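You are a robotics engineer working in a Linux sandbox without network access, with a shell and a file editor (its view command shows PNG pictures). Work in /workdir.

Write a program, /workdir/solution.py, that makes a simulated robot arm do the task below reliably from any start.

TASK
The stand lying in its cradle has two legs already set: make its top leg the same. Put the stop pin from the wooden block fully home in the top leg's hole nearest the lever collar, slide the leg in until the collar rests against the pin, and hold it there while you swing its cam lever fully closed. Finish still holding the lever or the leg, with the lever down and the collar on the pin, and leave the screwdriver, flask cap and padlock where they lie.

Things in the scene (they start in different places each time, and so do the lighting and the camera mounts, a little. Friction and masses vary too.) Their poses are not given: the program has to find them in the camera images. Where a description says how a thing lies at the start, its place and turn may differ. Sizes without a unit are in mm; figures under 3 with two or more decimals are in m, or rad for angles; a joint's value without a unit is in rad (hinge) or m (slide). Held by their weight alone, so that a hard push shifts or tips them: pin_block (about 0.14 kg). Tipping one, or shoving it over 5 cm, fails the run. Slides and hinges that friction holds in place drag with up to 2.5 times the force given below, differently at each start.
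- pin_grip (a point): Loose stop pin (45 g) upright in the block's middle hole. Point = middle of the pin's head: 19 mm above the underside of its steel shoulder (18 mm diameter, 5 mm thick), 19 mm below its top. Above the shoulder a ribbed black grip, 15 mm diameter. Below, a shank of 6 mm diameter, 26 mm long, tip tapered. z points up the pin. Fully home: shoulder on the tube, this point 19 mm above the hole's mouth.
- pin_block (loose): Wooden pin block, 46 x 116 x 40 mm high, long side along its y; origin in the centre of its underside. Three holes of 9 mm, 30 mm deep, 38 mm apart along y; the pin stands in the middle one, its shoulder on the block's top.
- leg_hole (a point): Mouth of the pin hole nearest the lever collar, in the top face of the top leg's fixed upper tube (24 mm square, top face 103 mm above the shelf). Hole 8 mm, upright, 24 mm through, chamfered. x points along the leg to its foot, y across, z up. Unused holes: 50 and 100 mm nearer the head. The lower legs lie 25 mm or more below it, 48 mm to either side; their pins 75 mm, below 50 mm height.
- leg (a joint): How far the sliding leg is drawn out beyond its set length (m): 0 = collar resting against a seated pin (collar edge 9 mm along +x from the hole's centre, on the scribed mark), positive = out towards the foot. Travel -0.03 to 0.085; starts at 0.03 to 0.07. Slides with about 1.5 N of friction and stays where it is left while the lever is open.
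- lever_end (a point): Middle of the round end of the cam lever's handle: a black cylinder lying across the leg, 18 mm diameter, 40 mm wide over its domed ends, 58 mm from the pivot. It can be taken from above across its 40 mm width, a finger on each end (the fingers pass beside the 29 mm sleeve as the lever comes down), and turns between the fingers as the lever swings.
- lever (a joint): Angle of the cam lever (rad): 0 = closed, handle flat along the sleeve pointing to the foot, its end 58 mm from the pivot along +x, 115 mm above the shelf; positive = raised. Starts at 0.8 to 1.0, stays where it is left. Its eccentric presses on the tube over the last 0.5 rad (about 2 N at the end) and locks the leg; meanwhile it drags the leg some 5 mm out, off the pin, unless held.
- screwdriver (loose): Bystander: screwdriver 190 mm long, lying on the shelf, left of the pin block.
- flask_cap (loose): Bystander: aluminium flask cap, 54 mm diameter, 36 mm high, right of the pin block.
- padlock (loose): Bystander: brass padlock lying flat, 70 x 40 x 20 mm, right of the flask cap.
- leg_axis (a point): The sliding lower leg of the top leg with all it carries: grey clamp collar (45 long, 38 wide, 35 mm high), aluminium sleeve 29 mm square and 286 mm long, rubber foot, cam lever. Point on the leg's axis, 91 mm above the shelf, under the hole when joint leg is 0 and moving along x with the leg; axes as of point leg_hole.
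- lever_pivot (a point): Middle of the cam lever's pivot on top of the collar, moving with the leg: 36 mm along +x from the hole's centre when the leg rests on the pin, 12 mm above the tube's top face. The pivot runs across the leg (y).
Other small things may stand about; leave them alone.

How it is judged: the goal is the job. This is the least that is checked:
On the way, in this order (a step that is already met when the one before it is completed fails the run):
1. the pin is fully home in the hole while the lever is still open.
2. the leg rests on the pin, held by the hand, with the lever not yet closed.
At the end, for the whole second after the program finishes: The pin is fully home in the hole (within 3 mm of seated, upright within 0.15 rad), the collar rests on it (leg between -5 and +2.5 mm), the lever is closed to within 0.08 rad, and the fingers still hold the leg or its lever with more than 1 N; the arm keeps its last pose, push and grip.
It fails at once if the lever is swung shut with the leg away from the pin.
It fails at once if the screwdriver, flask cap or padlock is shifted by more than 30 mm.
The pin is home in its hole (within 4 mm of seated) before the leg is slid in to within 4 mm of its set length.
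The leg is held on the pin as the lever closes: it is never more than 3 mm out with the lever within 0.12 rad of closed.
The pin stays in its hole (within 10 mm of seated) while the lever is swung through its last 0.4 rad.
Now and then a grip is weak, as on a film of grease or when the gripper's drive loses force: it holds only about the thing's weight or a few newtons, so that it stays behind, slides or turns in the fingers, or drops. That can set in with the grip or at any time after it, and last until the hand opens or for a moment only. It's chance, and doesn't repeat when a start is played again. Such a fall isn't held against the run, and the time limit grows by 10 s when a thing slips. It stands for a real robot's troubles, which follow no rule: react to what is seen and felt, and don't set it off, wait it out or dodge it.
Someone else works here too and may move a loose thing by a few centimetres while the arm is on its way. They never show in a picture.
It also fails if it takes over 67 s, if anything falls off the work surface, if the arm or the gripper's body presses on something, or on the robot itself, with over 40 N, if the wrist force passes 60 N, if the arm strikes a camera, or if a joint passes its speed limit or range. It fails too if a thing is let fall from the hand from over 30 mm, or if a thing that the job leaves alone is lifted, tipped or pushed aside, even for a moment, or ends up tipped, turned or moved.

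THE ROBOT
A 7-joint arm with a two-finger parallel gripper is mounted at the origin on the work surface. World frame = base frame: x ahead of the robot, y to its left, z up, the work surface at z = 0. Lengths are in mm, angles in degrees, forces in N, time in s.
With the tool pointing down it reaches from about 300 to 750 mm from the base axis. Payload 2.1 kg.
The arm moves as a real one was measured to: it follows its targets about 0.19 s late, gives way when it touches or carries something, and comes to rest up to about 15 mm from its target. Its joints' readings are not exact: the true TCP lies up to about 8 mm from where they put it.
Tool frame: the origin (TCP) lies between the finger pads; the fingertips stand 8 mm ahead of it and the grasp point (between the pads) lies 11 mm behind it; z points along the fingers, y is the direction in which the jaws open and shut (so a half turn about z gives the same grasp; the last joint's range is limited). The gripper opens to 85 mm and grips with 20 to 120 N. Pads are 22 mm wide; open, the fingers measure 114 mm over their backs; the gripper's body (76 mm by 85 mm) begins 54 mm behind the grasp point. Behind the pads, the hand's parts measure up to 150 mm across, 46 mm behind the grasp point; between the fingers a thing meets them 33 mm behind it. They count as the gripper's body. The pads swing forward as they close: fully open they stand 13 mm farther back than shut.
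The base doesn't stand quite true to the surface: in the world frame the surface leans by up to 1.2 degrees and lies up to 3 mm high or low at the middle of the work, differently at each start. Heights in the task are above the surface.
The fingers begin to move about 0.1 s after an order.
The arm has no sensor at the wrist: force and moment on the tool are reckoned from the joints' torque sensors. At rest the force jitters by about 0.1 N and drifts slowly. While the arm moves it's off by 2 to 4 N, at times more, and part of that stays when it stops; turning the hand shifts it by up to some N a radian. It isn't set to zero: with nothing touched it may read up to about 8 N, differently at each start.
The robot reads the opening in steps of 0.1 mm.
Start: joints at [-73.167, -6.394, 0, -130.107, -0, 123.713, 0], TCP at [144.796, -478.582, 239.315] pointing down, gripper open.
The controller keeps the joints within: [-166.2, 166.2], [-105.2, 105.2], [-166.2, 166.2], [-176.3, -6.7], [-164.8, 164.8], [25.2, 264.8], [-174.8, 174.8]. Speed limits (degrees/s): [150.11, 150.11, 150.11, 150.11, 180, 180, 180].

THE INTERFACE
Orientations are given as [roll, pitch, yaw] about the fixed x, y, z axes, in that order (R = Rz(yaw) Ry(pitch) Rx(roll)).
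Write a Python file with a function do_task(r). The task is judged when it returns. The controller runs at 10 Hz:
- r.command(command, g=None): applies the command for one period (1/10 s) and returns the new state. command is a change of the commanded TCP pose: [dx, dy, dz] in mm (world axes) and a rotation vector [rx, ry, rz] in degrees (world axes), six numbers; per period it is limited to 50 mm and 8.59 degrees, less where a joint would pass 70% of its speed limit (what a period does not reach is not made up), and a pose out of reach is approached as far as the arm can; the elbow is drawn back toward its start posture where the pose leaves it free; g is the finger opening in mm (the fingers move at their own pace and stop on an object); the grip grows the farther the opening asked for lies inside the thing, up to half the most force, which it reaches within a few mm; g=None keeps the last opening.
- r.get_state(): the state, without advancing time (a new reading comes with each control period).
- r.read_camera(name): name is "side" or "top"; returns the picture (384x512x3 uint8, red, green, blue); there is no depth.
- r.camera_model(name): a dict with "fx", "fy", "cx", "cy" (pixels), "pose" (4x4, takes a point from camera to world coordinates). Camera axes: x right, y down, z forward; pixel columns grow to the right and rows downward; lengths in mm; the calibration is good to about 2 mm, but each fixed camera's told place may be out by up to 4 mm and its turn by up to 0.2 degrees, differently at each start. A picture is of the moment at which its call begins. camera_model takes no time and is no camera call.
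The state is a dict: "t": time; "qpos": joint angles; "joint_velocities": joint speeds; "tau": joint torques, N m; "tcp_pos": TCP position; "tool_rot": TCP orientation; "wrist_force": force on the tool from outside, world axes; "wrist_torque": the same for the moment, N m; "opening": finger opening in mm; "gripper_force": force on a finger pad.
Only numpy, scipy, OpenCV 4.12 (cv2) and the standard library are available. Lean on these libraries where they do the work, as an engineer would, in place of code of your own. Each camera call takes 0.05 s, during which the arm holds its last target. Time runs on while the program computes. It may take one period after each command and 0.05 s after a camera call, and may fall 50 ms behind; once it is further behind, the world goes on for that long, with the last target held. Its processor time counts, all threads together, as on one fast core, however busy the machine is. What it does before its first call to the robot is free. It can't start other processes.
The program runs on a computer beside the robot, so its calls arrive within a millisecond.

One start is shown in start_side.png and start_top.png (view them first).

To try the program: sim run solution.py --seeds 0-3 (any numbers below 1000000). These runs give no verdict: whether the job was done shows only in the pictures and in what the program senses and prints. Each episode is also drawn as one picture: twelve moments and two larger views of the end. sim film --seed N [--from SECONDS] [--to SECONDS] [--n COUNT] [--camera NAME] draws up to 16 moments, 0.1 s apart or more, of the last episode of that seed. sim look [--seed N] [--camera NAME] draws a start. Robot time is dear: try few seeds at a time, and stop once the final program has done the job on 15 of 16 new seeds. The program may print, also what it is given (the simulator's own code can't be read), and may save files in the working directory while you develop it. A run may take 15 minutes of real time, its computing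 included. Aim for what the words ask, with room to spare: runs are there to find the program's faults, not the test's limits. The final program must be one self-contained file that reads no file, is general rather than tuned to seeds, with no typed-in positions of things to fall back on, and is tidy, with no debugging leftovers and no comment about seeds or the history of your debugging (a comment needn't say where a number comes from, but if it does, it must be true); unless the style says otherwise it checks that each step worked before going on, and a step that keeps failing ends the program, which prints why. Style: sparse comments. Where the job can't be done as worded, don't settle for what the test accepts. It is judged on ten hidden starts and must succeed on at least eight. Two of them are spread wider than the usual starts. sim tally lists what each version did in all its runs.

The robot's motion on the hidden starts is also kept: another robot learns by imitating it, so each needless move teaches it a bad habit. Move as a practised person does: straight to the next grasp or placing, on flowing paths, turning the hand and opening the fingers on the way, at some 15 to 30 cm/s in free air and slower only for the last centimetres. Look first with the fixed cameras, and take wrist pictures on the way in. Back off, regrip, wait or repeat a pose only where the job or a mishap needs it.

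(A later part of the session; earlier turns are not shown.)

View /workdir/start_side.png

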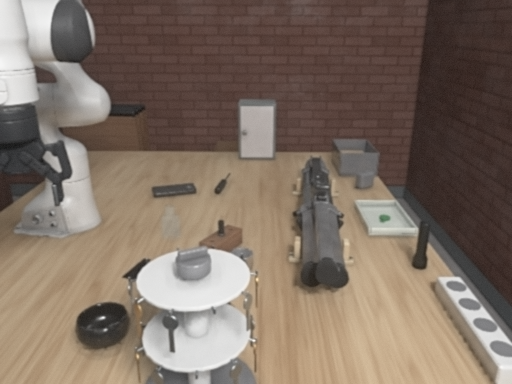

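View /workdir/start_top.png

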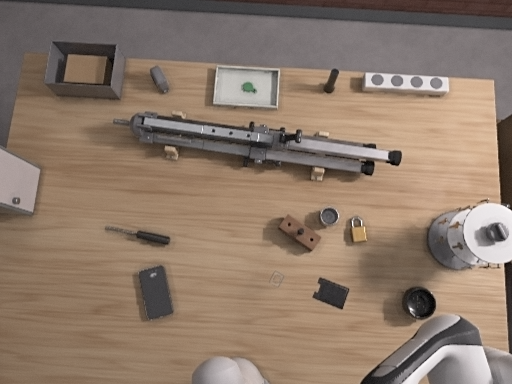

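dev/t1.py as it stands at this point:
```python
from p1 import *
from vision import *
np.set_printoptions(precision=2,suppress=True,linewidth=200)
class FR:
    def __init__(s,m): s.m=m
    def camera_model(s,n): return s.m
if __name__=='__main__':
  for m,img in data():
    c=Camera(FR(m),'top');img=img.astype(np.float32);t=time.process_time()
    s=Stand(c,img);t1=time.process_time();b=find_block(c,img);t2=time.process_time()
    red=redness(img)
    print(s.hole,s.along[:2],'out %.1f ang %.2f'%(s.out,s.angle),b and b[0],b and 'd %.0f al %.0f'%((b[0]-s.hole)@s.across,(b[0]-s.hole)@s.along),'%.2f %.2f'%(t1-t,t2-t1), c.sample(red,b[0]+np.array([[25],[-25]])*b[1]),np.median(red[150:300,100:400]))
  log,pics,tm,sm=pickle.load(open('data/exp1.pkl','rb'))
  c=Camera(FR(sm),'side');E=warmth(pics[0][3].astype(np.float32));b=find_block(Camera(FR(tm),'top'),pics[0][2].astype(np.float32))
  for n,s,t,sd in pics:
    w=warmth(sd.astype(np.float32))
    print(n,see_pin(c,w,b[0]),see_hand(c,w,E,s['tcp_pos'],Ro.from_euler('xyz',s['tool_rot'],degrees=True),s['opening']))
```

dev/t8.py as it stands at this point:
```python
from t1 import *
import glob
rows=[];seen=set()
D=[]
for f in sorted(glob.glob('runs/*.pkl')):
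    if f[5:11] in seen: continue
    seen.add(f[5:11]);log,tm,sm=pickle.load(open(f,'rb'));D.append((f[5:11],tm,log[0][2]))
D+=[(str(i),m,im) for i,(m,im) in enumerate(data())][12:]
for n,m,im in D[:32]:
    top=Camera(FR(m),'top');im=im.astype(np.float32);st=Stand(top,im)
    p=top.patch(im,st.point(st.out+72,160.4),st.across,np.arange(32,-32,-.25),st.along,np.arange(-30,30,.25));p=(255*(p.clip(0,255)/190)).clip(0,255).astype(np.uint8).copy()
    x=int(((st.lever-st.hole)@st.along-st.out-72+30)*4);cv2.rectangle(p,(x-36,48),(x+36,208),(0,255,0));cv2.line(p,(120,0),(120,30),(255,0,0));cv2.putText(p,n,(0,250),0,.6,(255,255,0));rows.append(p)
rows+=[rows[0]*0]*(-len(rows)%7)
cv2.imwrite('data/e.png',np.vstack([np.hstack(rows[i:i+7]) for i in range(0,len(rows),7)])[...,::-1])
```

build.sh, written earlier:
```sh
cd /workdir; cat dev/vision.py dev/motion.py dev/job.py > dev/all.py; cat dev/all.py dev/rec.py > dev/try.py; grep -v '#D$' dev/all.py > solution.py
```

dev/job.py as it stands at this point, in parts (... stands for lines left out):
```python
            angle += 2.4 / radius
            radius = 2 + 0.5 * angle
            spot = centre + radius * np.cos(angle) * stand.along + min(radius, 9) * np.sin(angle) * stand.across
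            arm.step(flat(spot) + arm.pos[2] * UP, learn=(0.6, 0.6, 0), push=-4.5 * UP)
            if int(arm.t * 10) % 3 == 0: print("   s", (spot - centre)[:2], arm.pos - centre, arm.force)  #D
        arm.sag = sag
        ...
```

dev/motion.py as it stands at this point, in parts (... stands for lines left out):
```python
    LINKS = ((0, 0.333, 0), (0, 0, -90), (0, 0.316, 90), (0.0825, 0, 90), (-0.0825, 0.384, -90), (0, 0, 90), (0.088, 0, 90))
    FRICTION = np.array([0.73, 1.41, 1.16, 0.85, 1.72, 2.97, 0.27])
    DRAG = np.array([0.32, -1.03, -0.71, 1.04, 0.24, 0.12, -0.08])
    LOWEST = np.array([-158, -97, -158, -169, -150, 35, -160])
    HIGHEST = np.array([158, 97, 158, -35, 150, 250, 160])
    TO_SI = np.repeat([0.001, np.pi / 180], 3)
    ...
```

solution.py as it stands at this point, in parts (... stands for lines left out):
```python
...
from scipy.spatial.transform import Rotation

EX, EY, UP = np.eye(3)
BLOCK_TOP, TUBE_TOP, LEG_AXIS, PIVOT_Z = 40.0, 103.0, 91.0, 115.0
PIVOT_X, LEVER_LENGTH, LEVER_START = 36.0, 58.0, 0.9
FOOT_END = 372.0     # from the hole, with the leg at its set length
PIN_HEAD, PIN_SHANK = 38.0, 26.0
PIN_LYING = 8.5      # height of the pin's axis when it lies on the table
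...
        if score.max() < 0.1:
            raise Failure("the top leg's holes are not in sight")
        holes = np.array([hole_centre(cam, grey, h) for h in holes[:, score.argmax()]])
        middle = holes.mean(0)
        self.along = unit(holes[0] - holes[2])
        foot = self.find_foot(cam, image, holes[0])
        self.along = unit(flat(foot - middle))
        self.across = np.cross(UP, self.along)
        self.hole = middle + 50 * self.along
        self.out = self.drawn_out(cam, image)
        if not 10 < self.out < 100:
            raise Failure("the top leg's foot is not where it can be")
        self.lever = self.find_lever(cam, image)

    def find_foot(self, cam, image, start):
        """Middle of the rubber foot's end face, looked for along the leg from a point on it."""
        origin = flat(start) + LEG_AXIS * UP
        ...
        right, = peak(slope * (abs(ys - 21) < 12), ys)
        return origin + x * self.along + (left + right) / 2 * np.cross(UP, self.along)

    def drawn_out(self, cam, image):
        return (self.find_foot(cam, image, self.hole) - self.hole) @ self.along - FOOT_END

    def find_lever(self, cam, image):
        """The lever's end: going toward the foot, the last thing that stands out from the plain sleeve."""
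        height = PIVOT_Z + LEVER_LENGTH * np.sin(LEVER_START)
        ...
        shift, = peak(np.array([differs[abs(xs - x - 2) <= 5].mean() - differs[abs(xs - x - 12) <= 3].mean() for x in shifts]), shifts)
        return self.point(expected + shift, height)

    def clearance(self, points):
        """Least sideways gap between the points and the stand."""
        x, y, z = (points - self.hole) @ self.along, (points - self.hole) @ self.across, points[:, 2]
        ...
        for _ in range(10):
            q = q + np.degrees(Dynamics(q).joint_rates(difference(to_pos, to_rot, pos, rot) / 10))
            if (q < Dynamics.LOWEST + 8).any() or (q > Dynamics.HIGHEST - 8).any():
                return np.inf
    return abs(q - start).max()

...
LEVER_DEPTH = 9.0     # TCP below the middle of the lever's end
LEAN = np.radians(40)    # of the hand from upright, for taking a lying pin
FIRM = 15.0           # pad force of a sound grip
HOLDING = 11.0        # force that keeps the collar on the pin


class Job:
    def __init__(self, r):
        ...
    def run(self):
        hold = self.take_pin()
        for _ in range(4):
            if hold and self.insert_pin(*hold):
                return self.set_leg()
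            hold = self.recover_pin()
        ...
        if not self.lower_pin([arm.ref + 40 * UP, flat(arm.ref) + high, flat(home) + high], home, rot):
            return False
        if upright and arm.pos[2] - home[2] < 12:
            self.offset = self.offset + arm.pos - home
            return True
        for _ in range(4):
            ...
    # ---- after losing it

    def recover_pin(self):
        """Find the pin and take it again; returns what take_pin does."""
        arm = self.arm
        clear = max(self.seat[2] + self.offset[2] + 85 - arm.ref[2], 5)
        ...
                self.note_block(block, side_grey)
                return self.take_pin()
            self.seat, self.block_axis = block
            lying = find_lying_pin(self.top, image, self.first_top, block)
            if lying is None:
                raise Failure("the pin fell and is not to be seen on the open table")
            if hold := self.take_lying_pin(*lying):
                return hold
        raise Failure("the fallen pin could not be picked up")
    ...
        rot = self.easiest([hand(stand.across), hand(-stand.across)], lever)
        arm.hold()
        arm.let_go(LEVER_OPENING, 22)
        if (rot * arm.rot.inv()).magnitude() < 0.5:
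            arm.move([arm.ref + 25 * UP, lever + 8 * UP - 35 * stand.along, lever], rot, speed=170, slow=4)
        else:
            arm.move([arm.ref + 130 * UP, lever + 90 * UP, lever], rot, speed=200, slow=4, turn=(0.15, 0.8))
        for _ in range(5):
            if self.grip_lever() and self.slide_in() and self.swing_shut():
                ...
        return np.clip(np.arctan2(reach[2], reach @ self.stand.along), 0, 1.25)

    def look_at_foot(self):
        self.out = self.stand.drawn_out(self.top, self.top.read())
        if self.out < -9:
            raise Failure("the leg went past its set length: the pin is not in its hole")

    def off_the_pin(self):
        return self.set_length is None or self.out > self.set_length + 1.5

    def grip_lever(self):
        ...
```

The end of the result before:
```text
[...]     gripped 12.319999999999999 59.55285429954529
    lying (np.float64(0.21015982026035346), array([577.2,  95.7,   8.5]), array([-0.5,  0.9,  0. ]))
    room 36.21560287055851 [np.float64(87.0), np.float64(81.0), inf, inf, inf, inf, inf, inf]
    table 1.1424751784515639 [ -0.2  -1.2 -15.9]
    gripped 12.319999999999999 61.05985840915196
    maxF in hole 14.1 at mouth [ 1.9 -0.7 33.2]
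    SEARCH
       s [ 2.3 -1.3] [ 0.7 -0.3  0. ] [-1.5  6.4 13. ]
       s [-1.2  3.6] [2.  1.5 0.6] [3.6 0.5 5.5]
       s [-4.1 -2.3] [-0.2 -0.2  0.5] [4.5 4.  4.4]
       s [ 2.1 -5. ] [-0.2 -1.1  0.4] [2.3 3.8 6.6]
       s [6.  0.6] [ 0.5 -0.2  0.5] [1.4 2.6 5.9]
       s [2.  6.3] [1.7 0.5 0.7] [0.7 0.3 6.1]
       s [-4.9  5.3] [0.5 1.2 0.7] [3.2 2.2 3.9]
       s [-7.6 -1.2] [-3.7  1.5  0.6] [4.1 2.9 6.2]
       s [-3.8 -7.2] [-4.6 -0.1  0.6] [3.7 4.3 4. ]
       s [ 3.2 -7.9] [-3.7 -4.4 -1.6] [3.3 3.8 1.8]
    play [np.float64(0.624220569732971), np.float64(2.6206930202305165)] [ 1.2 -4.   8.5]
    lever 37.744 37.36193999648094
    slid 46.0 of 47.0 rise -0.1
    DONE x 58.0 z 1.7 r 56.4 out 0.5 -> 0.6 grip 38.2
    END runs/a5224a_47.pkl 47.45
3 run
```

```bash
cd /workdir/dev; python3 - <<'E'
s=open('job.py').read()
s=s.replace("learn=(0.6, 0.6, 0), push=-4.5 * UP)","learn=(0.4, 0.4, 0), push=0.5 * flat(spot - arm.pos) - 4 * UP)")
open('job.py','w').write(s)
E
sh ../build.sh; python3 - <<'E'
from t1 import FR
import pickle
exec(open('all.py').read().replace('return np.inf','print("lim",q.round());return np.inf'))
log,tm,sm=pickle.load(open('runs/506138_46.pkl','rb'))
class R:
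    def camera_model(s,n): return tm if n=='top' else sm
    def read_camera(s,n): return log[0 if n=='top' else 1][2]
    def get_state(s): return [e for e in log if e[0]=='cmd'][-1][3]
j=Job(R());j.grasp_on_table=lambda *a:(0,None);print(j.arm.q)
try: j.take_lying_pin(np.array([335.8,89.3,8.5]),unit(np.array([.93,-.33,0])))
except Failure as e: print(e)
E
```

```text
seat [461.71  38.91  40.  ] hole [664.57  15.05 103.  ] out 49.2 lever 77.5 [2.19 0.09 4.13]
[ -47.76   -7.55  -24.6  -130.53   -3.84  123.51    3.19]
room -10.35520726716852 []
upright room 39.01909795250322 19
lim [ -43.  -57.   50. -155.   45.  104.  175.]
lim [  -4.  -20.   24. -169.   14.  150.   27.]
lim [ -43.  -57.   50. -155.   45.  104.  175.]
lim [  -4.  -20.   24. -169.   14.  150.   27.]
lim [ -43.  -57.   50. -155.   45.  104.  175.]
lim [  -4.  -20.   24. -169.   14.  150.   27.]
lim [ -43.  -57.   50. -155.   45.  104.  175.]
lim [  -4.  -20.   24. -169.   14.  150.   27.]
lim [ -43.  -57.   50. -155.   45.  104.  175.]
lim [  -4.  -20.   24. -169.   14.  150.   27.]
lim [ -43.  -57.   50. -155.   45.  104.  175.]
lim [  -4.  -20.   24. -169.   14.  150.   27.]
lim [ -43.  -57.   50. -155.   45.  104.  175.]
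lim [  -4.  -20.   24. -169.   14.  150.   27.]
lim [ -43.  -57.   50. -155.   45.  104.  175.]
lim [  -4.  -20.   24. -169.   14.  150.   27.]
lim [ -43.  -57.   50. -155.   45.  104.  175.]
lim [  -4.  -20.   24. -169.   14.  150.   27.]
lim [ -43.  -57.   50. -155.   45.  104.  175.]
lim [  -4.  -20.   24. -169.   14.  150.   27.]
lim [ -43.  -57.   50. -155.   45.  104.  175.]
lim [  -4.  -20.   24. -169.   14.  150.   27.]
lim [ -43.  -57.   50. -155.   45.  104.  175.]
lim [  -4.  -20.   24. -169.   14.  150.   27.]
there is no room on the table to lay the fallen pin out
```

```bash
cd /workdir/dev; cat > t11.py <<'E'
from t1 import *
import glob
def sl(st,cam,im):
    xs=np.arange(300,450.);g=np.log(cam.patch(brightness(im),st.point(0,105.5),st.along,xs,st.across,np.arange(-9,10.))+20)
    p=np.median(g,1);fall=-ndimage.gaussian_filter1d(p,1.5,order=1)
    step=np.array([p[(xs>x-22)&(xs<x-2)].mean()-p[(xs>x+2)&(xs<x+24)].mean() if 305<x<440 else 0 for x in xs])
    r,=peak(step,xs);x,=peak(fall*(abs(xs-r)<5),xs);return x-340
seen=set();o=[]
for f in sorted(glob.glob('runs/*_[12]?.pkl')):
    log,tm,sm=pickle.load(open(f,'rb'));top=Camera(FR(tm),'top')
    if f[5:11] in seen: continue
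    seen.add(f[5:11])
    P=[e for e in log if e[0]=='pic' and e[1]=='top'];st=Stand(top,P[0][2].astype(np.float32))
    I=[P[0]]+[e for e in P if 9.5<e[3]['t']<14][:2]
    print(f,np.array([[st.drawn_out(top,e[2].astype(np.float32)),sl(st,top,e[2].astype(np.float32))] for e in I]).T.tolist() and np.array([[st.drawn_out(top,e[2].astype(np.float32)),sl(st,top,e[2].astype(np.float32))] for e in I]).T.ravel())
for m,im in data():
    top=Camera(FR(m),'top');im=im.astype(np.float32);st=Stand(top,im);o.append(sl(st,top,im)-st.out)
print(np.array(o))
E
python3 t11.py
```

```text
runs/17e2fe_15.pkl [66.61 -0.46 -0.46 57.86 -8.34 -8.27]
runs/27fbff_21.pkl [55.57 -1.85 -1.64 48.39 -7.9  -7.7 ]
runs/4d8662_20.pkl [59.46 -0.44 -0.38 49.65 -8.46 -8.18]
runs/506138_13.pkl [49.22 -3.46 -2.7  41.85 -9.96 -9.78]
runs/6142de_23.pkl [51.17 -3.48 -3.46 46.61 -7.75 -7.75]
runs/74bdaa_18.pkl [34.58 -0.75 -0.71 26.68 -8.33 -8.28]
runs/86337a_10.pkl [52.1  -4.87 -4.76 46.57 -9.31 -9.2 ]
runs/a4fb59_24.pkl [69.4  -1.69 -1.56 60.56 -9.62 -9.39]
runs/a5224a_19.pkl [46.99  0.54  0.55 38.58 -6.96 -6.92]
runs/ab4a21_16.pkl [ 59.86  -0.05  -0.42  50.21 -10.98 -11.01]
runs/ec56e2_22.pkl [39.04 -1.33 -1.29 30.45 -9.47 -9.37]
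runs/ef3a14_14.pkl [ 35.81  -2.1   -1.68  26.99 -10.01 -10.29]
runs/f17ca4_11.pkl [41.54 -2.57 -2.56 36.33 -7.11 -7.12]
runs/fae5d1_12.pkl [70.54 -1.65 -1.61 62.99 -8.15 -7.95]
[-5.79 -7.84 -7.77 -7.06 -4.96 -4.2  -7.35 -5.51 -8.15 -9.04 -7.25 -8.65 -8.26 -8.15 -9.53 -4.66 -6.88 -8.38 -8.69 -6.54 -6.39 -5.95 -8.05 -6.65 -5.71 -9.81]
```

```bash
cd /workdir/dev; python3 - <<'E'
s=open('vision.py').read()
a=s.index("    def find_foot(");b=s.index("    def find_lever")
s=s[:a]+'''    def drawn_out(self, cam, grey):
        """How far the leg is out, from where the bright sleeve enters the black foot."""
        xs = np.arange(280, 470.0)
        strip = cam.patch(grey, self.point(0, SLEEVE_TOP), self.along, xs, self.across, np.arange(-9, 10.0))
        profile = np.log(np.median(strip, axis=1) + 20)
        coarse, fine = (-ndimage.gaussian_filter1d(profile, sigma, order=1) for sigma in (8, 1.5))
        first = xs[np.argmax(coarse > 0.7 * coarse.max())]
        edge, = peak(fine * (abs(xs - first - 6) < 9), xs)
        return edge - SLEEVE_END

    def find_foot(self, cam, grey):
        origin, ys = self.point(SLEEVE_END + self.drawn_out(cam, grey) + 28, LEG_AXIS), np.arange(-50, 51.0)
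        profile = np.log(cam.patch(grey, origin, self.along, np.arange(-4, 5.0), self.across, ys).mean(0) + 20)
        slope = ndimage.gaussian_filter1d(profile, 1.5, order=1)
        left, = peak(-slope * (abs(ys + 21) < 12), ys)
        right, = peak(slope * (abs(ys - 21) < 12), ys)
        return origin + (left + right) / 2 * self.across

'''+s[b:]
a=s.index("        middle = holes.mean(0)");b=s.index("        if not 10 < self.out")
s=s[:a]+'''        middle = holes.mean(0)
        self.lay_axes(middle, holes[0])
        self.lay_axes(middle, self.find_foot(cam, grey))
        self.out = self.drawn_out(cam, grey)
'''+s[b:]
s=s.replace("    def drawn_out(",'''    def lay_axes(self, middle_hole, toward):
        self.along = unit(flat(toward - middle_hole))
        self.across = np.cross(UP, self.along)
        self.hole = middle_hole + 50 * self.along

    def drawn_out(''')
s=s.replace("FOOT_END = 372.0     # from the hole, with the leg at its set length","SLEEVE_END = 332.5   # from the hole to the rubber foot, with the leg at its set length")
s=s.replace("BLOCK_TOP, TUBE_TOP, LEG_AXIS, PIVOT_Z = 40.0, 103.0, 91.0, 115.0","BLOCK_TOP, TUBE_TOP, SLEEVE_TOP, LEG_AXIS, PIVOT_Z = 40.0, 103.0, 105.5, 91.0, 115.0")
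s=s.replace("    def clearance(",'''    def hole_filled(self, cam, grey, before):
        """Whether something dark now stands in the hole."""
        now, then = (cam.patch(g, self.point(0, TUBE_TOP), UP, np.arange(10, 30.0), self.along, np.arange(-5, 6.0))
                     for g in (grey, before))
        return (abs(now - then) / (then + 20)).mean() > 0.15

    def clearance(''').replace("something dark now","something now")
open('vision.py','w').write(s)
s=open('motion.py').read()
s=s.replace("-158, -169, -150","-158, -173, -150")
open('motion.py','w').write(s)
s=open('job.py').read()
s=s.replace("self.stand.drawn_out(self.top, self.top.read())","self.stand.drawn_out(self.top, brightness(self.top.read()))").replace("self.set_length + 1.5","self.set_length + 2")
s=s.replace("if hold and self.insert_pin(*hold):","if hold is IN_HOLE or (hold and self.insert_pin(*hold)):")
s=s.replace("HOLDING = 11.0        # force that keeps the collar on the pin\n","HOLDING = 11.0        # force that keeps the collar on the pin\nIN_HOLE = \"the pin has dropped into its hole\"\n")
s=s.replace('returns what take_pin does."""','returns what take_pin does, or IN_HOLE."""')
s=s.replace('''            if lying is None:
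''','''            if self.stand.hole_filled(self.top, brightness(image), brightness(self.first_top)):
                return IN_HOLE
            if lying is None:
''')
s=s.replace('''            lying = find_lying_pin(self.top, image, self.first_top, block)
            if self.stand.hole_filled(self.top, brightness(image), brightness(self.first_top)):
                return IN_HOLE
''','''            if self.stand.hole_filled(self.top, brightness(image), brightness(self.first_top)):
                return IN_HOLE
            lying = find_lying_pin(self.top, image, self.first_top, block)
''')
s=s.replace("        if (rot * arm.rot.inv()).magnitude() < 0.5:\n","        if (rot * arm.rot.inv()).magnitude() < 0.5 and abs((arm.ref - lever) @ stand.across) < 10:\n")
s=s.replace("[arm.ref + 130 * UP, lever + 90 * UP, lever]","[flat(arm.ref) + (lever[2] + 105) * UP, lever + 90 * UP, lever]")
s=s.replace("self.offset = self.offset + arm.pos - home","self.offset = self.offset + np.clip(arm.pos - home, -4, 7)")
open('job.py','w').write(s)
E
cat > t12.py <<'E'
from t1 import *
import glob
for f in sorted(glob.glob('runs/*_1[3-6].pkl'))+glob.glob('runs/*_3[127].pkl')+glob.glob('runs/*_46.pkl'):
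    log,tm,sm=pickle.load(open(f,'rb'));top=Camera(FR(tm),'top')
    P=[e[2].astype(np.float32) for e in log if e[0]=='pic' and e[1]=='top'];st=Stand(top,P[0])
    now, then = (top.patch(brightness(g), st.point(0, TUBE_TOP), UP, np.arange(10, 30.0), st.along, np.arange(-5, 6.0)) for g in (P[-1],P[0]));print(f,(abs(now-then)/(then+20)).mean())
for m,im in data():
    s=Stand(Camera(FR(m),'top'),im.astype(np.float32));print(s.hole[:2],s.along[:2],round(s.out,1),end=' | ')
E
python3 t12.py; python3 t8.py; sh ../build.sh; cat ../solution.py
```

View /workdir/data/e.png

```text
runs/17e2fe_15.pkl 0.46269053
runs/506138_13.pkl 0.46765864
runs/ab4a21_16.pkl 0.5217111
runs/ef3a14_14.pkl 0.38821235
runs/4d8662_32.pkl 0.011404469
runs/74bdaa_37.pkl 0.011994764
runs/74bdaa_31.pkl 0.013735657
runs/506138_46.pkl 0.00515408
[632.75 109.41] [-0.22 -0.97] 65.3 | [630.63 129.3 ] [ 0.21 -0.98] 41.8 | [686.22 -17.24] [-0.32 -0.95] 58.3 | [700.75 119.29] [ 0.03 -1.  ] 31.1 | [594.08 132.47] [-0.16 -0.99] 47.1 | [614.5 215.7] [-0.06 -1.  ] 24.8 | [653.42  78.14] [-0.04 -1.  ] 71.8 | [639.68 114.74] [-0.23 -0.97] 40.4 | [673.67  77.44] [ 0.14 -0.99] 56.6 | [666.13  35.17] [ 0.02 -1.  ] 54.8 | [662.68 -22.59] [-0.24 -0.97] 44.8 | [595.51 -68.9 ] [-0.21 -0.98] 30.4 | [683.99   9.53] [-0.16 -0.99] 47.7 | [635.46  19.6 ] [-0.09 -1.  ] 31.4 | [626.41  46.02] [ 0.13 -0.99] 57.4 | [650.02 175.63] [-0.23 -0.97] 48.2 | [638.37  89.3 ] [-0.15 -0.99] 56.2 | [586.15 -93.18] [ 0.01 -1.  ] 32.6 | [568.82  30.54] [-0.17 -0.98] 66.4 | [612.37  50.87] [-0.17 -0.98] 37.1 | [637.23 111.95] [ 0.06 -1.  ] 35.7 | [713.89  14.65] [-0.22 -0.98] 50.1 | [674.41   8.85] [ 0.01 -1.  ] 49.6 | [634.38  16.57] [-0.33 -0.95] 57.4 | [650.83 141.11] [ 0.09 -1.  ] 43.4 | [582.47 -75.89] [-0.06 -1.  ] 21.8 | """Set the stand's top leg: stop pin in, leg slid onto the pin, cam lever closed."""
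import itertools

import cv2
import numpy as np
from scipy import ndimage
from scipy.interpolate import BSpline
from scipy.spatial.transform import Rotation

EX, EY, UP = np.eye(3)
BLOCK_TOP, TUBE_TOP, SLEEVE_TOP, LEG_AXIS, PIVOT_Z = 40.0, 103.0, 105.5, 91.0, 115.0
PIVOT_X, LEVER_LENGTH, LEVER_START = 36.0, 58.0, 0.9
SLEEVE_END = 332.5   # from the hole to the rubber foot, with the leg at its set length
PIN_HEAD, PIN_SHANK = 38.0, 26.0
PIN_LYING = 8.5      # height of the pin's axis when it lies on the table
WRIST_CAP = 341.0    # behind the TCP


class Failure(Exception):
    pass


def unit(v):
    return v / np.linalg.norm(v)


def flat(v):
    return v * [1, 1, 0]


def heading(angle):
    return np.array([np.cos(angle), np.sin(angle), 0.0])


# ---------------------------------------------------------------- vision

class Camera:
    def __init__(self, r, name):
        self.r, self.name = r, name
        model = r.camera_model(name)
        pose = np.asarray(model["pose"], float)
        self.rot, self.pos = pose[:3, :3], pose[:3, 3]
        self.f = np.array([model["fx"], model["fy"]])
        self.c = np.array([model["cx"], model["cy"]])

    def read(self):
        return np.asarray(self.r.read_camera(self.name), np.float32)

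    def project(self, points):
        local = (points - self.pos) @ self.rot
        return local[..., :2] / local[..., 2:] * self.f + self.c

    def sample(self, image, points):
        uv = self.project(points).astype(np.float32).reshape(-1, points.shape[-2], 2)
        values = cv2.remap(image, uv, None, cv2.INTER_CUBIC, borderMode=cv2.BORDER_REPLICATE)
        return values.reshape(points.shape[:-1] + image.shape[2:])

    def patch(self, image, origin, u, us, v, vs):
        """The image as it falls on a plane: rows along u, columns along v."""
        return self.sample(image, origin + us[:, None, None] * u + vs[:, None] * v)

    def onto(self, point, z):
        """The point at height z that lies on the same ray."""
        return self.pos + (point - self.pos) * (z - self.pos[2]) / (point[2] - self.pos[2])

    def facing(self, point):
        """Level directions at a point: to the right in the picture, and away from the camera."""
        away = unit(flat(point - self.pos))
        return np.cross(away, UP), away


def brightness(image):
    return image.mean(-1)


def warmth(image):
    """High on wood, lit or shaded, and near zero on metal and black plastic."""
    return (image[..., 0] - image[..., 2]) / (brightness(image) + 10)


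def redness(image):
    return (image[..., 0] - image[..., 1]) / (brightness(image) + 10)


def peak(values, *axes):
    """Coordinates of an array's maximum, interpolated between the samples."""
    index = np.unravel_index(np.argmax(values), values.shape)
    found = []
    for k, axis in enumerate(axes):
        line, i = values[index[:k] + (slice(None),) + index[k + 1:]], index[k]
        fraction = 0.0
        if 0 < i < len(line) - 1:
            fraction = 0.5 * (line[i + 1] - line[i - 1]) / (2 * line[i] - line[i - 1] - line[i + 1] + 1e-9)
        found.append(axis[i] + fraction * (axis[1] - axis[0]))
    return found


def hole_pairs(cam, grey, centre, reach, spacing):
    """All ordered pairs of small dark spots a given distance apart, level with centre."""
    xs, ys = (np.arange(-half, half, 1.5) for half in reach)
    plane = cv2.GaussianBlur(cam.patch(grey, centre, EX, xs, EY, ys), (0, 0), 1.2)
    filled = cv2.morphologyEx(plane, cv2.MORPH_CLOSE, cv2.getStructuringElement(cv2.MORPH_ELLIPSE, (9, 9)))
    depth = (filled - plane) / (filled + 20)
    i, j = np.nonzero((depth == cv2.dilate(depth, np.ones((7, 7)))) & (depth > 0.1))
    spots = centre + xs[i, None] * EX + ys[j, None] * EY
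    a, b = np.nonzero(abs(np.linalg.norm(spots[:, None] - spots, axis=2) - spacing) < 4.5)
    return spots[a], spots[b]


def hole_contrast(cam, grey, points):
    ring = np.array([8 * heading(a) for a in np.arange(8) * np.pi / 4])
    values = cam.sample(grey, points[:, None] + np.vstack([np.zeros(3), ring]))
    rim = np.sort(values[:, 1:], axis=1)[:, 1]
    return np.clip((rim - values[:, 0]) / (rim + 20), 0, None)


def hole_centre(cam, grey, point):
    steps = np.arange(-8, 8.1, 0.5)
    grid = np.stack(np.meshgrid(steps, steps, [0.0], indexing="ij"), -1)[:, :, 0]
    radius = np.linalg.norm(grid, axis=2)
    for _ in range(3):
        values = cam.sample(grey, point + grid)
        weight = np.clip(0.92 * np.median(values[(radius > 6.5) & (radius < 8)]) - values, 0, None) * (radius < 6.5)
        point = point + np.tensordot(weight, grid) / (weight.sum() + 1e-6)
    return point


class Stand:
    """The top leg as the top camera sees it: pin hole, axes, how far it is out, lever end."""

    def __init__(self, cam, image):
        grey, warm = brightness(image), warmth(image)
        near, far = hole_pairs(cam, grey, np.array([550, 0, TUBE_TOP]), (330, 520), 100)
        if not len(near):
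            raise Failure("the stand is not in sight")
        line = near[:, None] + np.arange(-2.5, 3.8, 0.1)[:, None] * (near - far)[:, None]
        metal = (cam.sample(warm, line) < 0.17).mean(1)
        holes = np.array([near, (near + far) / 2, far])
        score = np.sort([hole_contrast(cam, grey, h) for h in holes], axis=0)[:2].mean(0) * metal ** 6
        if score.max() < 0.1:
            raise Failure("the top leg's holes are not in sight")
        holes = np.array([hole_centre(cam, grey, h) for h in holes[:, score.argmax()]])
        middle = holes.mean(0)
        self.lay_axes(middle, holes[0])
        self.lay_axes(middle, self.find_foot(cam, grey))
        self.out = self.drawn_out(cam, grey)
        if not 10 < self.out < 100:
            raise Failure("the top leg's foot is not where it can be")
        self.lever = self.find_lever(cam, image)

    def lay_axes(self, middle_hole, toward):
        self.along = unit(flat(toward - middle_hole))
        self.across = np.cross(UP, self.along)
        self.hole = middle_hole + 50 * self.along

    def drawn_out(self, cam, grey):
        """How far the leg is out, from where the bright sleeve enters the black foot."""
        xs = np.arange(280, 470.0)
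        strip = cam.patch(grey, self.point(0, SLEEVE_TOP), self.along, xs, self.across, np.arange(-9, 10.0))
        profile = np.log(np.median(strip, axis=1) + 20)
        coarse, fine = (-ndimage.gaussian_filter1d(profile, sigma, order=1) for sigma in (8, 1.5))
        first = xs[np.argmax(coarse > 0.7 * coarse.max())]
        edge, = peak(fine * (abs(xs - first - 6) < 9), xs)
        return edge - SLEEVE_END

    def find_foot(self, cam, grey):
        origin, ys = self.point(SLEEVE_END + self.drawn_out(cam, grey) + 28, LEG_AXIS), np.arange(-50, 51.0)
        profile = np.log(cam.patch(grey, origin, self.along, np.arange(-4, 5.0), self.across, ys).mean(0) + 20)
        slope = ndimage.gaussian_filter1d(profile, 1.5, order=1)
        left, = peak(-slope * (abs(ys + 21) < 12), ys)
        right, = peak(slope * (abs(ys - 21) < 12), ys)
        return origin + (left + right) / 2 * self.across

    def find_lever(self, cam, image):
        """The lever's end: going toward the foot, the last thing that stands out from the plain sleeve."""
        height = PIVOT_Z + LEVER_LENGTH * np.sin(LEVER_START)
        expected = self.out + PIVOT_X + LEVER_LENGTH * np.cos(LEVER_START)
        xs = np.arange(-20, 40.0)
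        plane = cam.patch(image, self.point(expected, height), self.along, xs, self.across, np.arange(-16, 17.0))
        differs = np.minimum(abs(plane - np.median(plane[xs > 22], axis=0)).mean(2), 35).mean(1)
        shifts = np.arange(-11, 12.0)
        shift, = peak(np.array([differs[abs(xs - x - 2) <= 5].mean() - differs[abs(xs - x - 12) <= 3].mean() for x in shifts]), shifts)
        return self.point(expected + shift, height)

    def hole_filled(self, cam, grey, before):
        """Whether something now stands in the hole."""
        now, then = (cam.patch(g, self.point(0, TUBE_TOP), UP, np.arange(10, 30.0), self.along, np.arange(-5, 6.0))
                     for g in (grey, before))
        return (abs(now - then) / (then + 20)).mean() > 0.15

    def clearance(self, points):
        """Least sideways gap between the points and the stand."""
        x, y, z = (points - self.hole) @ self.along, (points - self.hole) @ self.across, points[:, 2]
        by_lever = abs(x - (self.lever - self.hole) @ self.along + 15) < 50
        width = np.select([z < 80, z < 112, by_lever & (z < 180)], [48, 19, 20], -100)
        return (abs(y) - width).min()

    def point(self, x, z):
        return flat(self.hole) + x * self.along + z * UP


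def find_block(cam, image):
    """Mouth of the block's middle hole and the block's long axis, or None."""
    grey, red = brightness(image), redness(image)
    a, b = hole_pairs(cam, grey, np.array([480, 0, BLOCK_TOP]), (280, 420), 76)
    if not len(a):
        return None
    axis = (a - b) / 76

    def tint(spots):
        x, y = np.transpose(spots)
        return cam.sample(red, ((a + b) / 2)[:, None] + x[:, None] * axis[:, None] + y[:, None] * np.cross(UP, axis)[:, None])

    inside = tint(list(itertools.product((-50, -25, 25, 50), (-14, 14))))
    around = np.median(tint(list(itertools.product((-80, -30, 30, 80), (-45, 45)))), axis=1)
    score = np.minimum(hole_contrast(cam, grey, a), hole_contrast(cam, grey, b))
    score *= (inside.min(1) > 0.1) & (inside.mean(1) > around)
    best = score.argmax()
    if score[best] < 0.28:
        return None
    a, b = hole_centre(cam, grey, a[best]), hole_centre(cam, grey, b[best])
    return (a + b) / 2, unit(a - b)


def box(xs, ys, zs):
    return np.array(list(itertools.product(xs, ys, zs)), float)


def cylinder(radius, z0, z1):
    return np.array([radius * heading(a) + z * UP for a in np.arange(16) * np.pi / 8 for z in (z0, z1)])


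def fingertip(opening):
    """How far the fingertips stand ahead of the TCP."""
    return 8 - 57 * (1 - np.sqrt(1 - ((opening / 2 - 5) / 57) ** 2))


def finger_solids(opening):
    """The fingers as convex pieces in the tool frame."""
    h, tip = opening / 2, fingertip(opening)
    one = [box((-8, 8), (h + 4, h + 13), (tip - 46, tip - 4)),
           box((-13, 13), (h + 1, h + 29), (tip - 53, tip - 46)),
           np.vstack([box((-13, 13), (h + 20, h + 31), [tip - 50]), box((-13, 13), (55, 67), [-92])]),
           np.vstack([box((-19, 19), (h + 1, h + 13), [tip - 51]), box((-19, 19), (7, 19), [-100])])]
    return one + [solid * [1, -1, 1] for solid in one] + [box((-30, 30), (-28, 28), (-120, -72))]


def match_outline(cam, feature, solids, anchor, window, reach):
    """Shift (right, up) of the solids' outline that best fits the feature image, and how well it fits.

    Only the window (half width, bottom, top) about the anchor is compared.
    """
    right, _ = cam.facing(anchor)
    zs, xs = np.arange(window[1], window[2] + 1.0), np.arange(-window[0], window[0] + 1.0)
    normal = np.cross(right, UP)
    mask = np.zeros((4 * len(zs), 4 * len(xs)), np.uint8)
    for solid in solids:
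        rays = solid - cam.pos
        on_plane = cam.pos - anchor + rays * ((anchor - cam.pos) @ normal / (rays @ normal))[:, None]
        cells = 4 * np.c_[on_plane @ right - xs[0], on_plane[:, 2] - zs[0]] + 1.5
        cv2.fillConvexPoly(mask, cv2.convexHull(np.round(cells).astype(np.int32)), 255)
    mask = cv2.resize(mask, (len(xs), len(zs)), interpolation=cv2.INTER_AREA).astype(np.float32) / 255
    template = cv2.GaussianBlur(mask, (0, 0), 1.0) - cv2.GaussianBlur(mask, (0, 0), 3.0)
    dx, dz = (np.arange(-n, n + 1.0) for n in reach)
    seen = cam.patch(feature, anchor, UP, np.arange(zs[0] + dz[0], zs[-1] + dz[-1] + 1),
                     right, np.arange(xs[0] + dx[0], xs[-1] + dx[-1] + 1))
    fit = cv2.matchTemplate(seen, template - template.mean(), cv2.TM_CCORR) / (template * mask).sum()
    z, x = peak(fit, dz, dx)
    return x * right + z * UP, fit.max()


def see_pin(cam, grey, seat):
    return match_outline(cam, -grey, [seat + cylinder(7, 5, PIN_HEAD)], seat, (18, -14, 50), (14, 14))


def see_hand(cam, grey, empty, pos, rot, opening):
    solids = [pos + rot.apply(s) for s in finger_solids(opening)]
    shift, fit = match_outline(cam, 1 - (grey + 10) / (empty + 10), solids, pos, (72, -24, 65), (18, 18))
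    return shift + 3 * UP, fit    # the modelled outline fits a little low


def see_wrist(cam, grey, pos, rot):
    """Level shift of the round dark cap on top of the wrist from where the joints put it."""
    steps = np.arange(-16, 16.1, 1.0)
    centres = pos + rot.apply(-WRIST_CAP * UP) + steps[:, None, None] * EX + steps[:, None] * EY
    ring = np.array([heading(a) for a in np.arange(36) * np.pi / 18])
    inside, outside = (np.log(cam.sample(grey, centres[:, :, None] + radius * ring) + 20) for radius in (30, 36))
    fit = np.clip(outside - inside, 0, 0.8).mean(2)
    return np.array(peak(fit, steps, steps) + [0]), fit.max()


def find_lying_pin(cam, image, before, block):
    """A pin that was not on the table before: middle of its shoulder's underside and the way its head points."""
    origin, xs, ys = np.array([530, 0, PIN_LYING]), np.arange(-250, 250, 1.5), np.arange(-330, 380, 1.5)
    now, then = (cam.patch(i, origin, EX, xs, EY, ys) for i in (image, before))
    darker = np.clip(1 - (brightness(now) + 10) / (brightness(then) + 10), 0, 0.6)
    greyer = np.clip(1 - warmth(now) / np.maximum(warmth(then), 0.2), 0, 1) * (warmth(then) > 0.2)
    allowed = block_gap(cam.onto(origin + xs[:, None, None] * EX + ys[:, None] * EY, BLOCK_TOP), *block) > 0
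    change = darker + greyer
    blobs = (cv2.GaussianBlur(change, (0, 0), 3) - cv2.GaussianBlur(change, (0, 0), 9)) * allowed
< truncated lines 309-650 >
...'s place in the hand and the hand's orientation for putting the pin in, or None."""
        if not any(self.approach_pin() for _ in range(4)):
            raise Failure("the pin block does not stay still")
        met = self.grip_pin()
        return None if met is None else (self.pin_in_hand(self.seat + self.offset, met), self.arm.ref_rot)

    # ---- putting it in the hole

    def insert_pin(self, shoulder, rot):
        """Carry the pin over and put it home. False if it is lost on the way."""
        arm, stand = self.arm, self.stand
        home = stand.hole + self.offset - rot.apply(shoulder)
        upright = rot.apply(UP)[2] < -0.99
        way = np.linspace(flat(arm.ref), flat(home), 30)
        direct = upright and np.linalg.norm(way - flat(stand.lever), axis=1).min() > 45
        high = (home[2] + PIN_SHANK + (65 if direct else 95)) * UP
        if not self.lower_pin([arm.ref + 40 * UP, flat(arm.ref) + high, flat(home) + high], home, rot):
            return False
        if upright and arm.pos[2] - home[2] < 12:
            self.offset = self.offset + np.clip(arm.pos - home, -4, 7)
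            return True
        for _ in range(4):
            if arm.pos[2] - home[2] > 18 and not self.feel_for_hole():
                break
            play = self.side_play()
            if arm.opening < 10:
                return False
            if max(play) < 4.5:
                return True
            if min(play) < 0.5 * max(play):    # free on one side only: the pin has gone down beside the tube
                home = flat(arm.pos) + home[2] * UP - np.sign(play[0] - play[1]) * 15 * stand.across
                if not self.lower_pin([arm.ref + 75 * UP], home, rot):
                    return False
            elif not self.feel_for_hole():
                break
        if arm.opening < 10:
            return False
        raise Failure("the pin does not find its hole")

    def lower_pin(self, path, home, rot):
        """Along the path and then straight down until something stops the pin. False if it slips out."""
        arm, mouth = self.arm, home[2] + PIN_SHANK

        def free():
            return arm.pos[2] > mouth + (3 if np.linalg.norm(arm.velocity) > 15 else 30)

        for left in arm.follow(path + [home + (PIN_SHANK + 45) * UP, home - 25 * UP], rot, speed=250, slow=67,
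                               end_speed=35, turn=(0.2, 0.7), free=free):
            if arm.opening < 10:
                return False
            if left < 80 and arm.stopped(-UP, 9):
                break
        arm.hold()
        return True

    def feel_for_hole(self):
        """Slide the pin's tip over the tube in a widening spiral until it drops, then press it down."""
        arm, stand = self.arm, self.stand
        centre, sag, angle, radius = arm.pos.copy(), arm.sag.copy(), 0.0, 2.0
        while arm.pos[2] > centre[2] - 2.5:
            if radius > 12 or arm.opening < 10:
                return False
            angle += 2.4 / radius
            radius = 2 + 0.5 * angle
            spot = centre + radius * np.cos(angle) * stand.along + min(radius, 9) * np.sin(angle) * stand.across
            arm.step(flat(spot) + arm.pos[2] * UP, learn=(0.4, 0.4, 0), push=0.5 * flat(spot - arm.pos) - 4 * UP)
        arm.sag = sag
        arm.press_down(50, 35, 9)
        return True

    def side_play(self):
        """How far the pin gives to either side of the leg. In its hole it hardly does."""
        arm, centre, play = self.arm, self.arm.pos.copy(), []
        for side in (self.stand.across, -self.stand.across):
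            for reach in (3, 6, 9, 11, 11):
                arm.step(centre + reach * side, learn=False, push=-2 * UP)
            play.append((arm.pos - centre) @ side)
            arm.step(centre + 4 * side, learn=False)
        for _ in range(2):
            arm.step(centre, learn=False, push=-4 * UP)
        arm.hold()
        return play

    # ---- after losing it

    def recover_pin(self):
        """Find the pin and take it again; returns what take_pin does, or IN_HOLE."""
        arm = self.arm
        clear = max(self.seat[2] + self.offset[2] + 85 - arm.ref[2], 5)
        arm.move([arm.ref + 0.2 * arm.twist[:3] + clear * UP], g=PIN_OPENING)
        if self.pin_in_place(brightness(self.side.read()), 4):
            return self.take_pin()
        for _ in range(3):
            arm.move([flat(arm.ref) + 260 * UP, self.lookout[0]], self.lookout[1], PIN_OPENING, turn=(0.2, 1))
            image, side_grey = self.top.read(), brightness(self.side.read())
            block = find_block(self.top, image) or (self.seat, self.block_axis)
            if see_pin(self.side, side_grey, block[0])[1] > 0.6 * self.pin_contrast:
                self.note_block(block, side_grey)
                return self.take_pin()
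            self.seat, self.block_axis = block
            if self.stand.hole_filled(self.top, brightness(image), brightness(self.first_top)):
                return IN_HOLE
            lying = find_lying_pin(self.top, image, self.first_top, block)
            if lying is None:
                raise Failure("the pin fell and is not to be seen on the open table")
            if hold := self.take_lying_pin(*lying):
                return hold
        raise Failure("the fallen pin could not be picked up")

    def room(self, shoulder, axis, lean, gap, at=19):
        """A grasp on a lying pin with the hand leaning toward its head, and the least gap round that hand."""
        fingers = -np.cos(lean) * UP - np.sin(lean) * axis
        rot = hand(np.cross(UP, axis), fingers)
        tcp = flat(shoulder) + at * axis + (11 * np.sin(lean) + 1) * UP - fingertip(TABLE_OPENING) * fingers
        points = tcp + rot.apply(np.vstack(finger_solids(TABLE_OPENING) + [cylinder(43, -70, -130), cylinder(55, -180, -260)]))
        low = points[points[:, 2] < 48]
        return tcp, rot, min(self.stand.clearance(points), gap(low).min(), block_gap(low, self.seat, self.block_axis).min())

    def grasp_on_table(self, tcp, rot):
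        """Come down along the fingers until they touch the table, and close. Returns the table's height and the grasp."""
        arm, above, back = self.arm, tcp + self.offset + 16 * UP, -rot.apply(UP)
        arm.move([flat(above + 60 * back) + 270 * UP, above + 40 * back, above], rot, TABLE_OPENING, slow=8, turn=(0.3, 0.75))
        arm.step(above)
        arm.press_down(40, 14, 5)
        table = (arm.pos + arm.rot.apply(box((-11, 11), [0], [fingertip(arm.opening)])))[:, 2].min()
        arm.step(arm.ref + 2 * UP, learn=False)
        return table, self.grip_pin()

    def take_lying_pin(self, shoulder, axis):
        """Take the pin with a leaning hand, which can then hold it upright. Without room for that, lay it out better."""
        arm, stand, gap = self.arm, self.stand, clutter_gap(self.top, self.first_top)
        tcp, rot, room = self.room(shoulder, axis, LEAN, gap)
        pin_axis = unit(axis - 0.045 * UP)    # it lies on its wider shoulder, head low
        # At the hole the hand leans toward the stand's head or toward the robot, away from the lever.
        to_robot = -np.sign(stand.hole @ stand.across) * stand.across
        leans = [-np.cos(a) * stand.along + np.sin(a) * to_robot for a in np.radians([0, 30, 60, 90])]
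        rightings = [Rotation.align_vectors([UP, lean], [pin_axis, UP], [np.inf, 1])[0] for lean in leans]
        plans = [(joint_travel(arm.q, self.way_to(tcp, grasp) + [(tcp + 150 * UP, grasp), (stand.hole + 110 * UP, righting * grasp)]),
                  grasp, righting) for grasp in (rot, rot * turned(180)) for righting in rightings if room > 4]
        travel, grasp, righting = min(plans, key=lambda plan: plan[0], default=(np.inf, None, None))
        if travel == np.inf:
            return self.lay_out(shoulder, axis, gap)
        table, met = self.grasp_on_table(tcp, grasp)
        if met is None or arm.opening < 11:
            return None
        return self.pin_in_hand(flat(shoulder + self.offset) + (table + PIN_LYING) * UP, met), righting * arm.rot

    def lay_out(self, shoulder, axis, gap):
        """Move the lying pin to the nearest spot and heading that leave room for a leaning hand."""
        arm = self.arm
        at = max((19, 30, 8, -14), key=lambda at: min(self.room(shoulder, axis, 0, gap, at)[2], 6))
        tcp, upright, room = self.room(shoulder, axis, 0, gap, at)
        if room < 1:
            raise Failure("the pin fell where the fingers cannot reach it")
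        shifts = sorted(box(range(-100, 151, 25), range(-150, 151, 25), [0]), key=np.linalg.norm)
        for shift, turn in itertools.product(shifts, (0, 45, -45, 90, -90, 135, -135)):
            spot, way = shoulder + shift, turned(turn).apply(axis)
            tip = spot - 25 * way
            if (not (turn or shift.any()) or np.linalg.norm(spot) < 430 or abs(way @ unit(spot)) > 0.5
                    or min(gap(tip[None])[0], block_gap(tip, self.seat, self.block_axis)) < 15
                    or any(self.room(spot, way, lean, gap)[2] < 15 for lean in (LEAN, 0))):
                continue
            goal = self.room(spot, way, 0, gap, at)[0]
            rot = self.easiest([upright, upright * turned(180)], tcp, lambda rot: [(goal, turned(turn) * rot)])
            if rot is not None:
                break
        else:
            raise Failure("there is no room on the table to lay the fallen pin out")
        if self.grasp_on_table(tcp, rot)[1] is not None:
            down = arm.pos + goal - tcp
            arm.move([arm.ref + 90 * UP, down + 90 * UP, down + 8 * UP], turned(turn) * rot, speed=200, slow=8, turn=(0.25, 0.75))
            arm.press_down(25, 14, 5)
            arm.let_go(TABLE_OPENING, 25)
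        return None

    # ---- the leg and its lever

    def set_leg(self):
        arm, stand = self.arm, self.stand
        self.pivot = stand.point(PIVOT_X, PIVOT_Z) + self.offset - LEVER_DEPTH * UP    # for the TCP, with the leg on the pin
        self.angle, self.out, self.set_length = LEVER_START, stand.out, None
        lever = stand.lever + self.offset - LEVER_DEPTH * UP
        rot = self.easiest([hand(stand.across), hand(-stand.across)], lever)
        if rot is None:
            raise Failure("the arm cannot reach the lever")
        arm.hold()
        arm.let_go(LEVER_OPENING, 22)
        if (rot * arm.rot.inv()).magnitude() < 0.5 and abs((arm.ref - lever) @ stand.across) < 10:
            arm.move([arm.ref + 25 * UP, lever + 8 * UP - 35 * stand.along, lever], rot, speed=170, slow=4)
        else:
            arm.move([flat(arm.ref) + (lever[2] + 105) * UP, lever + 90 * UP, lever], rot, speed=200, slow=4, turn=(0.15, 0.8))
        for _ in range(5):
            if self.grip_lever() and self.slide_in() and self.swing_shut():
                return
            self.return_to_lever()
        raise Failure("the lever keeps slipping from the fingers")

    def arc(self, angle):
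        return LEVER_LENGTH * (np.cos(max(angle, 0)) * self.stand.along + np.sin(angle) * UP)

    def held_angle(self):
        reach = self.arm.pos - self.pivot
        return np.clip(np.arctan2(reach[2], reach @ self.stand.along), 0, 1.25)

    def look_at_foot(self):
        self.out = self.stand.drawn_out(self.top, brightness(self.top.read()))
        if self.out < -9:
            raise Failure("the leg went past its set length: the pin is not in its hole")

    def off_the_pin(self):
        return self.set_length is None or self.out > self.set_length + 2

    def grip_lever(self):
        """A moderate grip, so that the lever's end can turn between the pads."""
        arm = self.arm
        arm.squeeze(41, LEVER_GRIP)
        if arm.grip < 28:
            arm.squeeze(41, LEVER_GRIP - 1.2)
        return arm.grip > FIRM

    def slide_in(self):
        """Push the leg in by its lever until the pin stops it. False if the grip gives way."""
        arm, along = self.arm, self.stand.along
        if not self.off_the_pin():
            return True
        if self.angle < 0.55:    # the cam bites already: free it first
            arm.hold()
            centre = arm.pos - self.arc(self.angle)
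            arm.move([centre + self.arc(a) for a in np.linspace(self.angle, 0.85, 4)[1:]], speed=50, free=lambda: False)
            self.angle = self.held_angle()
        arm.hold()
        start, x, v, gone = arm.pos.copy(), 0.0, 0.0, 0.0
        while not arm.stopped(-along, 10 if gone > self.out - 7 else 25):
            v = min(v + 35, 110, 35 + max(self.out - 4 - x, 0) / 0.35)
            x += 0.1 * v
            # Pressing down as well aims the push through the pivot, so the lever keeps its angle.
            down = np.tan(self.angle) * (2 + 0.4 * np.clip(-arm.held_back @ along, 0, 15))
            arm.step(start - x * along, learn=False, push=-2 * along - down * UP)
            gone = (start - arm.pos) @ along
            if arm.grip < FIRM or gone > self.out + 13 or x > self.out + 60:
                return False
        arm.hold()
        self.look_at_foot()
        if self.out > 6 or (self.set_length is not None and self.off_the_pin()):
            return False
        self.set_length = self.out
        return True

    def swing_shut(self):
        """Press the lever down while pushing the leg on to the pin. False if the grip gives way."""
        arm, along = self.arm, self.stand.along
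        arm.hold()
        angle = self.held_angle()
        centre, farthest, v = arm.pos - self.arc(angle), -np.inf, 0.0
        for _ in range(45):
            v = min(v + 0.025, 0.07)
            angle = max(angle - v, -0.35)
            arm.step(centre + self.arc(angle), learn=False, push=-HOLDING * along - 10 * UP)
            farthest = max(farthest, arm.pos @ along)
            if arm.grip < FIRM or arm.pos @ along < farthest - 2 or np.linalg.norm(arm.pos - centre) < LEVER_LENGTH - 7:
                return False
            self.angle = self.held_angle()
            if angle < -0.1 and arm.velocity[2] > -5:
                break
        if abs(arm.pos[2] - self.pivot[2]) > 9:
            return False
        arm.hold()
        for ease in (5, 2, 2):
            arm.step(arm.ref, learn=False, push=-ease * (along + UP))
        self.look_at_foot()
        return arm.grip > FIRM and not self.off_the_pin()

    def return_to_lever(self):
        """After a slip: open, see where the leg has got to, and put the fingers round the lever's end again."""
        arm, stand = self.arm, self.stand
        arm.hold()
        arm.let_go(56, 46)
        self.look_at_foot()
        if self.set_length is None:
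            lever = stand.lever + self.offset - LEVER_DEPTH * UP + (self.out - stand.out) * stand.along
        else:
            lever = self.pivot + self.arc(self.angle) + (self.out - self.set_length) * stand.along
        if np.linalg.norm(lever - arm.pos) > 2:
            arm.move([lever], speed=80, slow=4)


def do_task(r):
    try:
        Job(r).run()
    except Failure as why:
        print("Stopped:", why)
```

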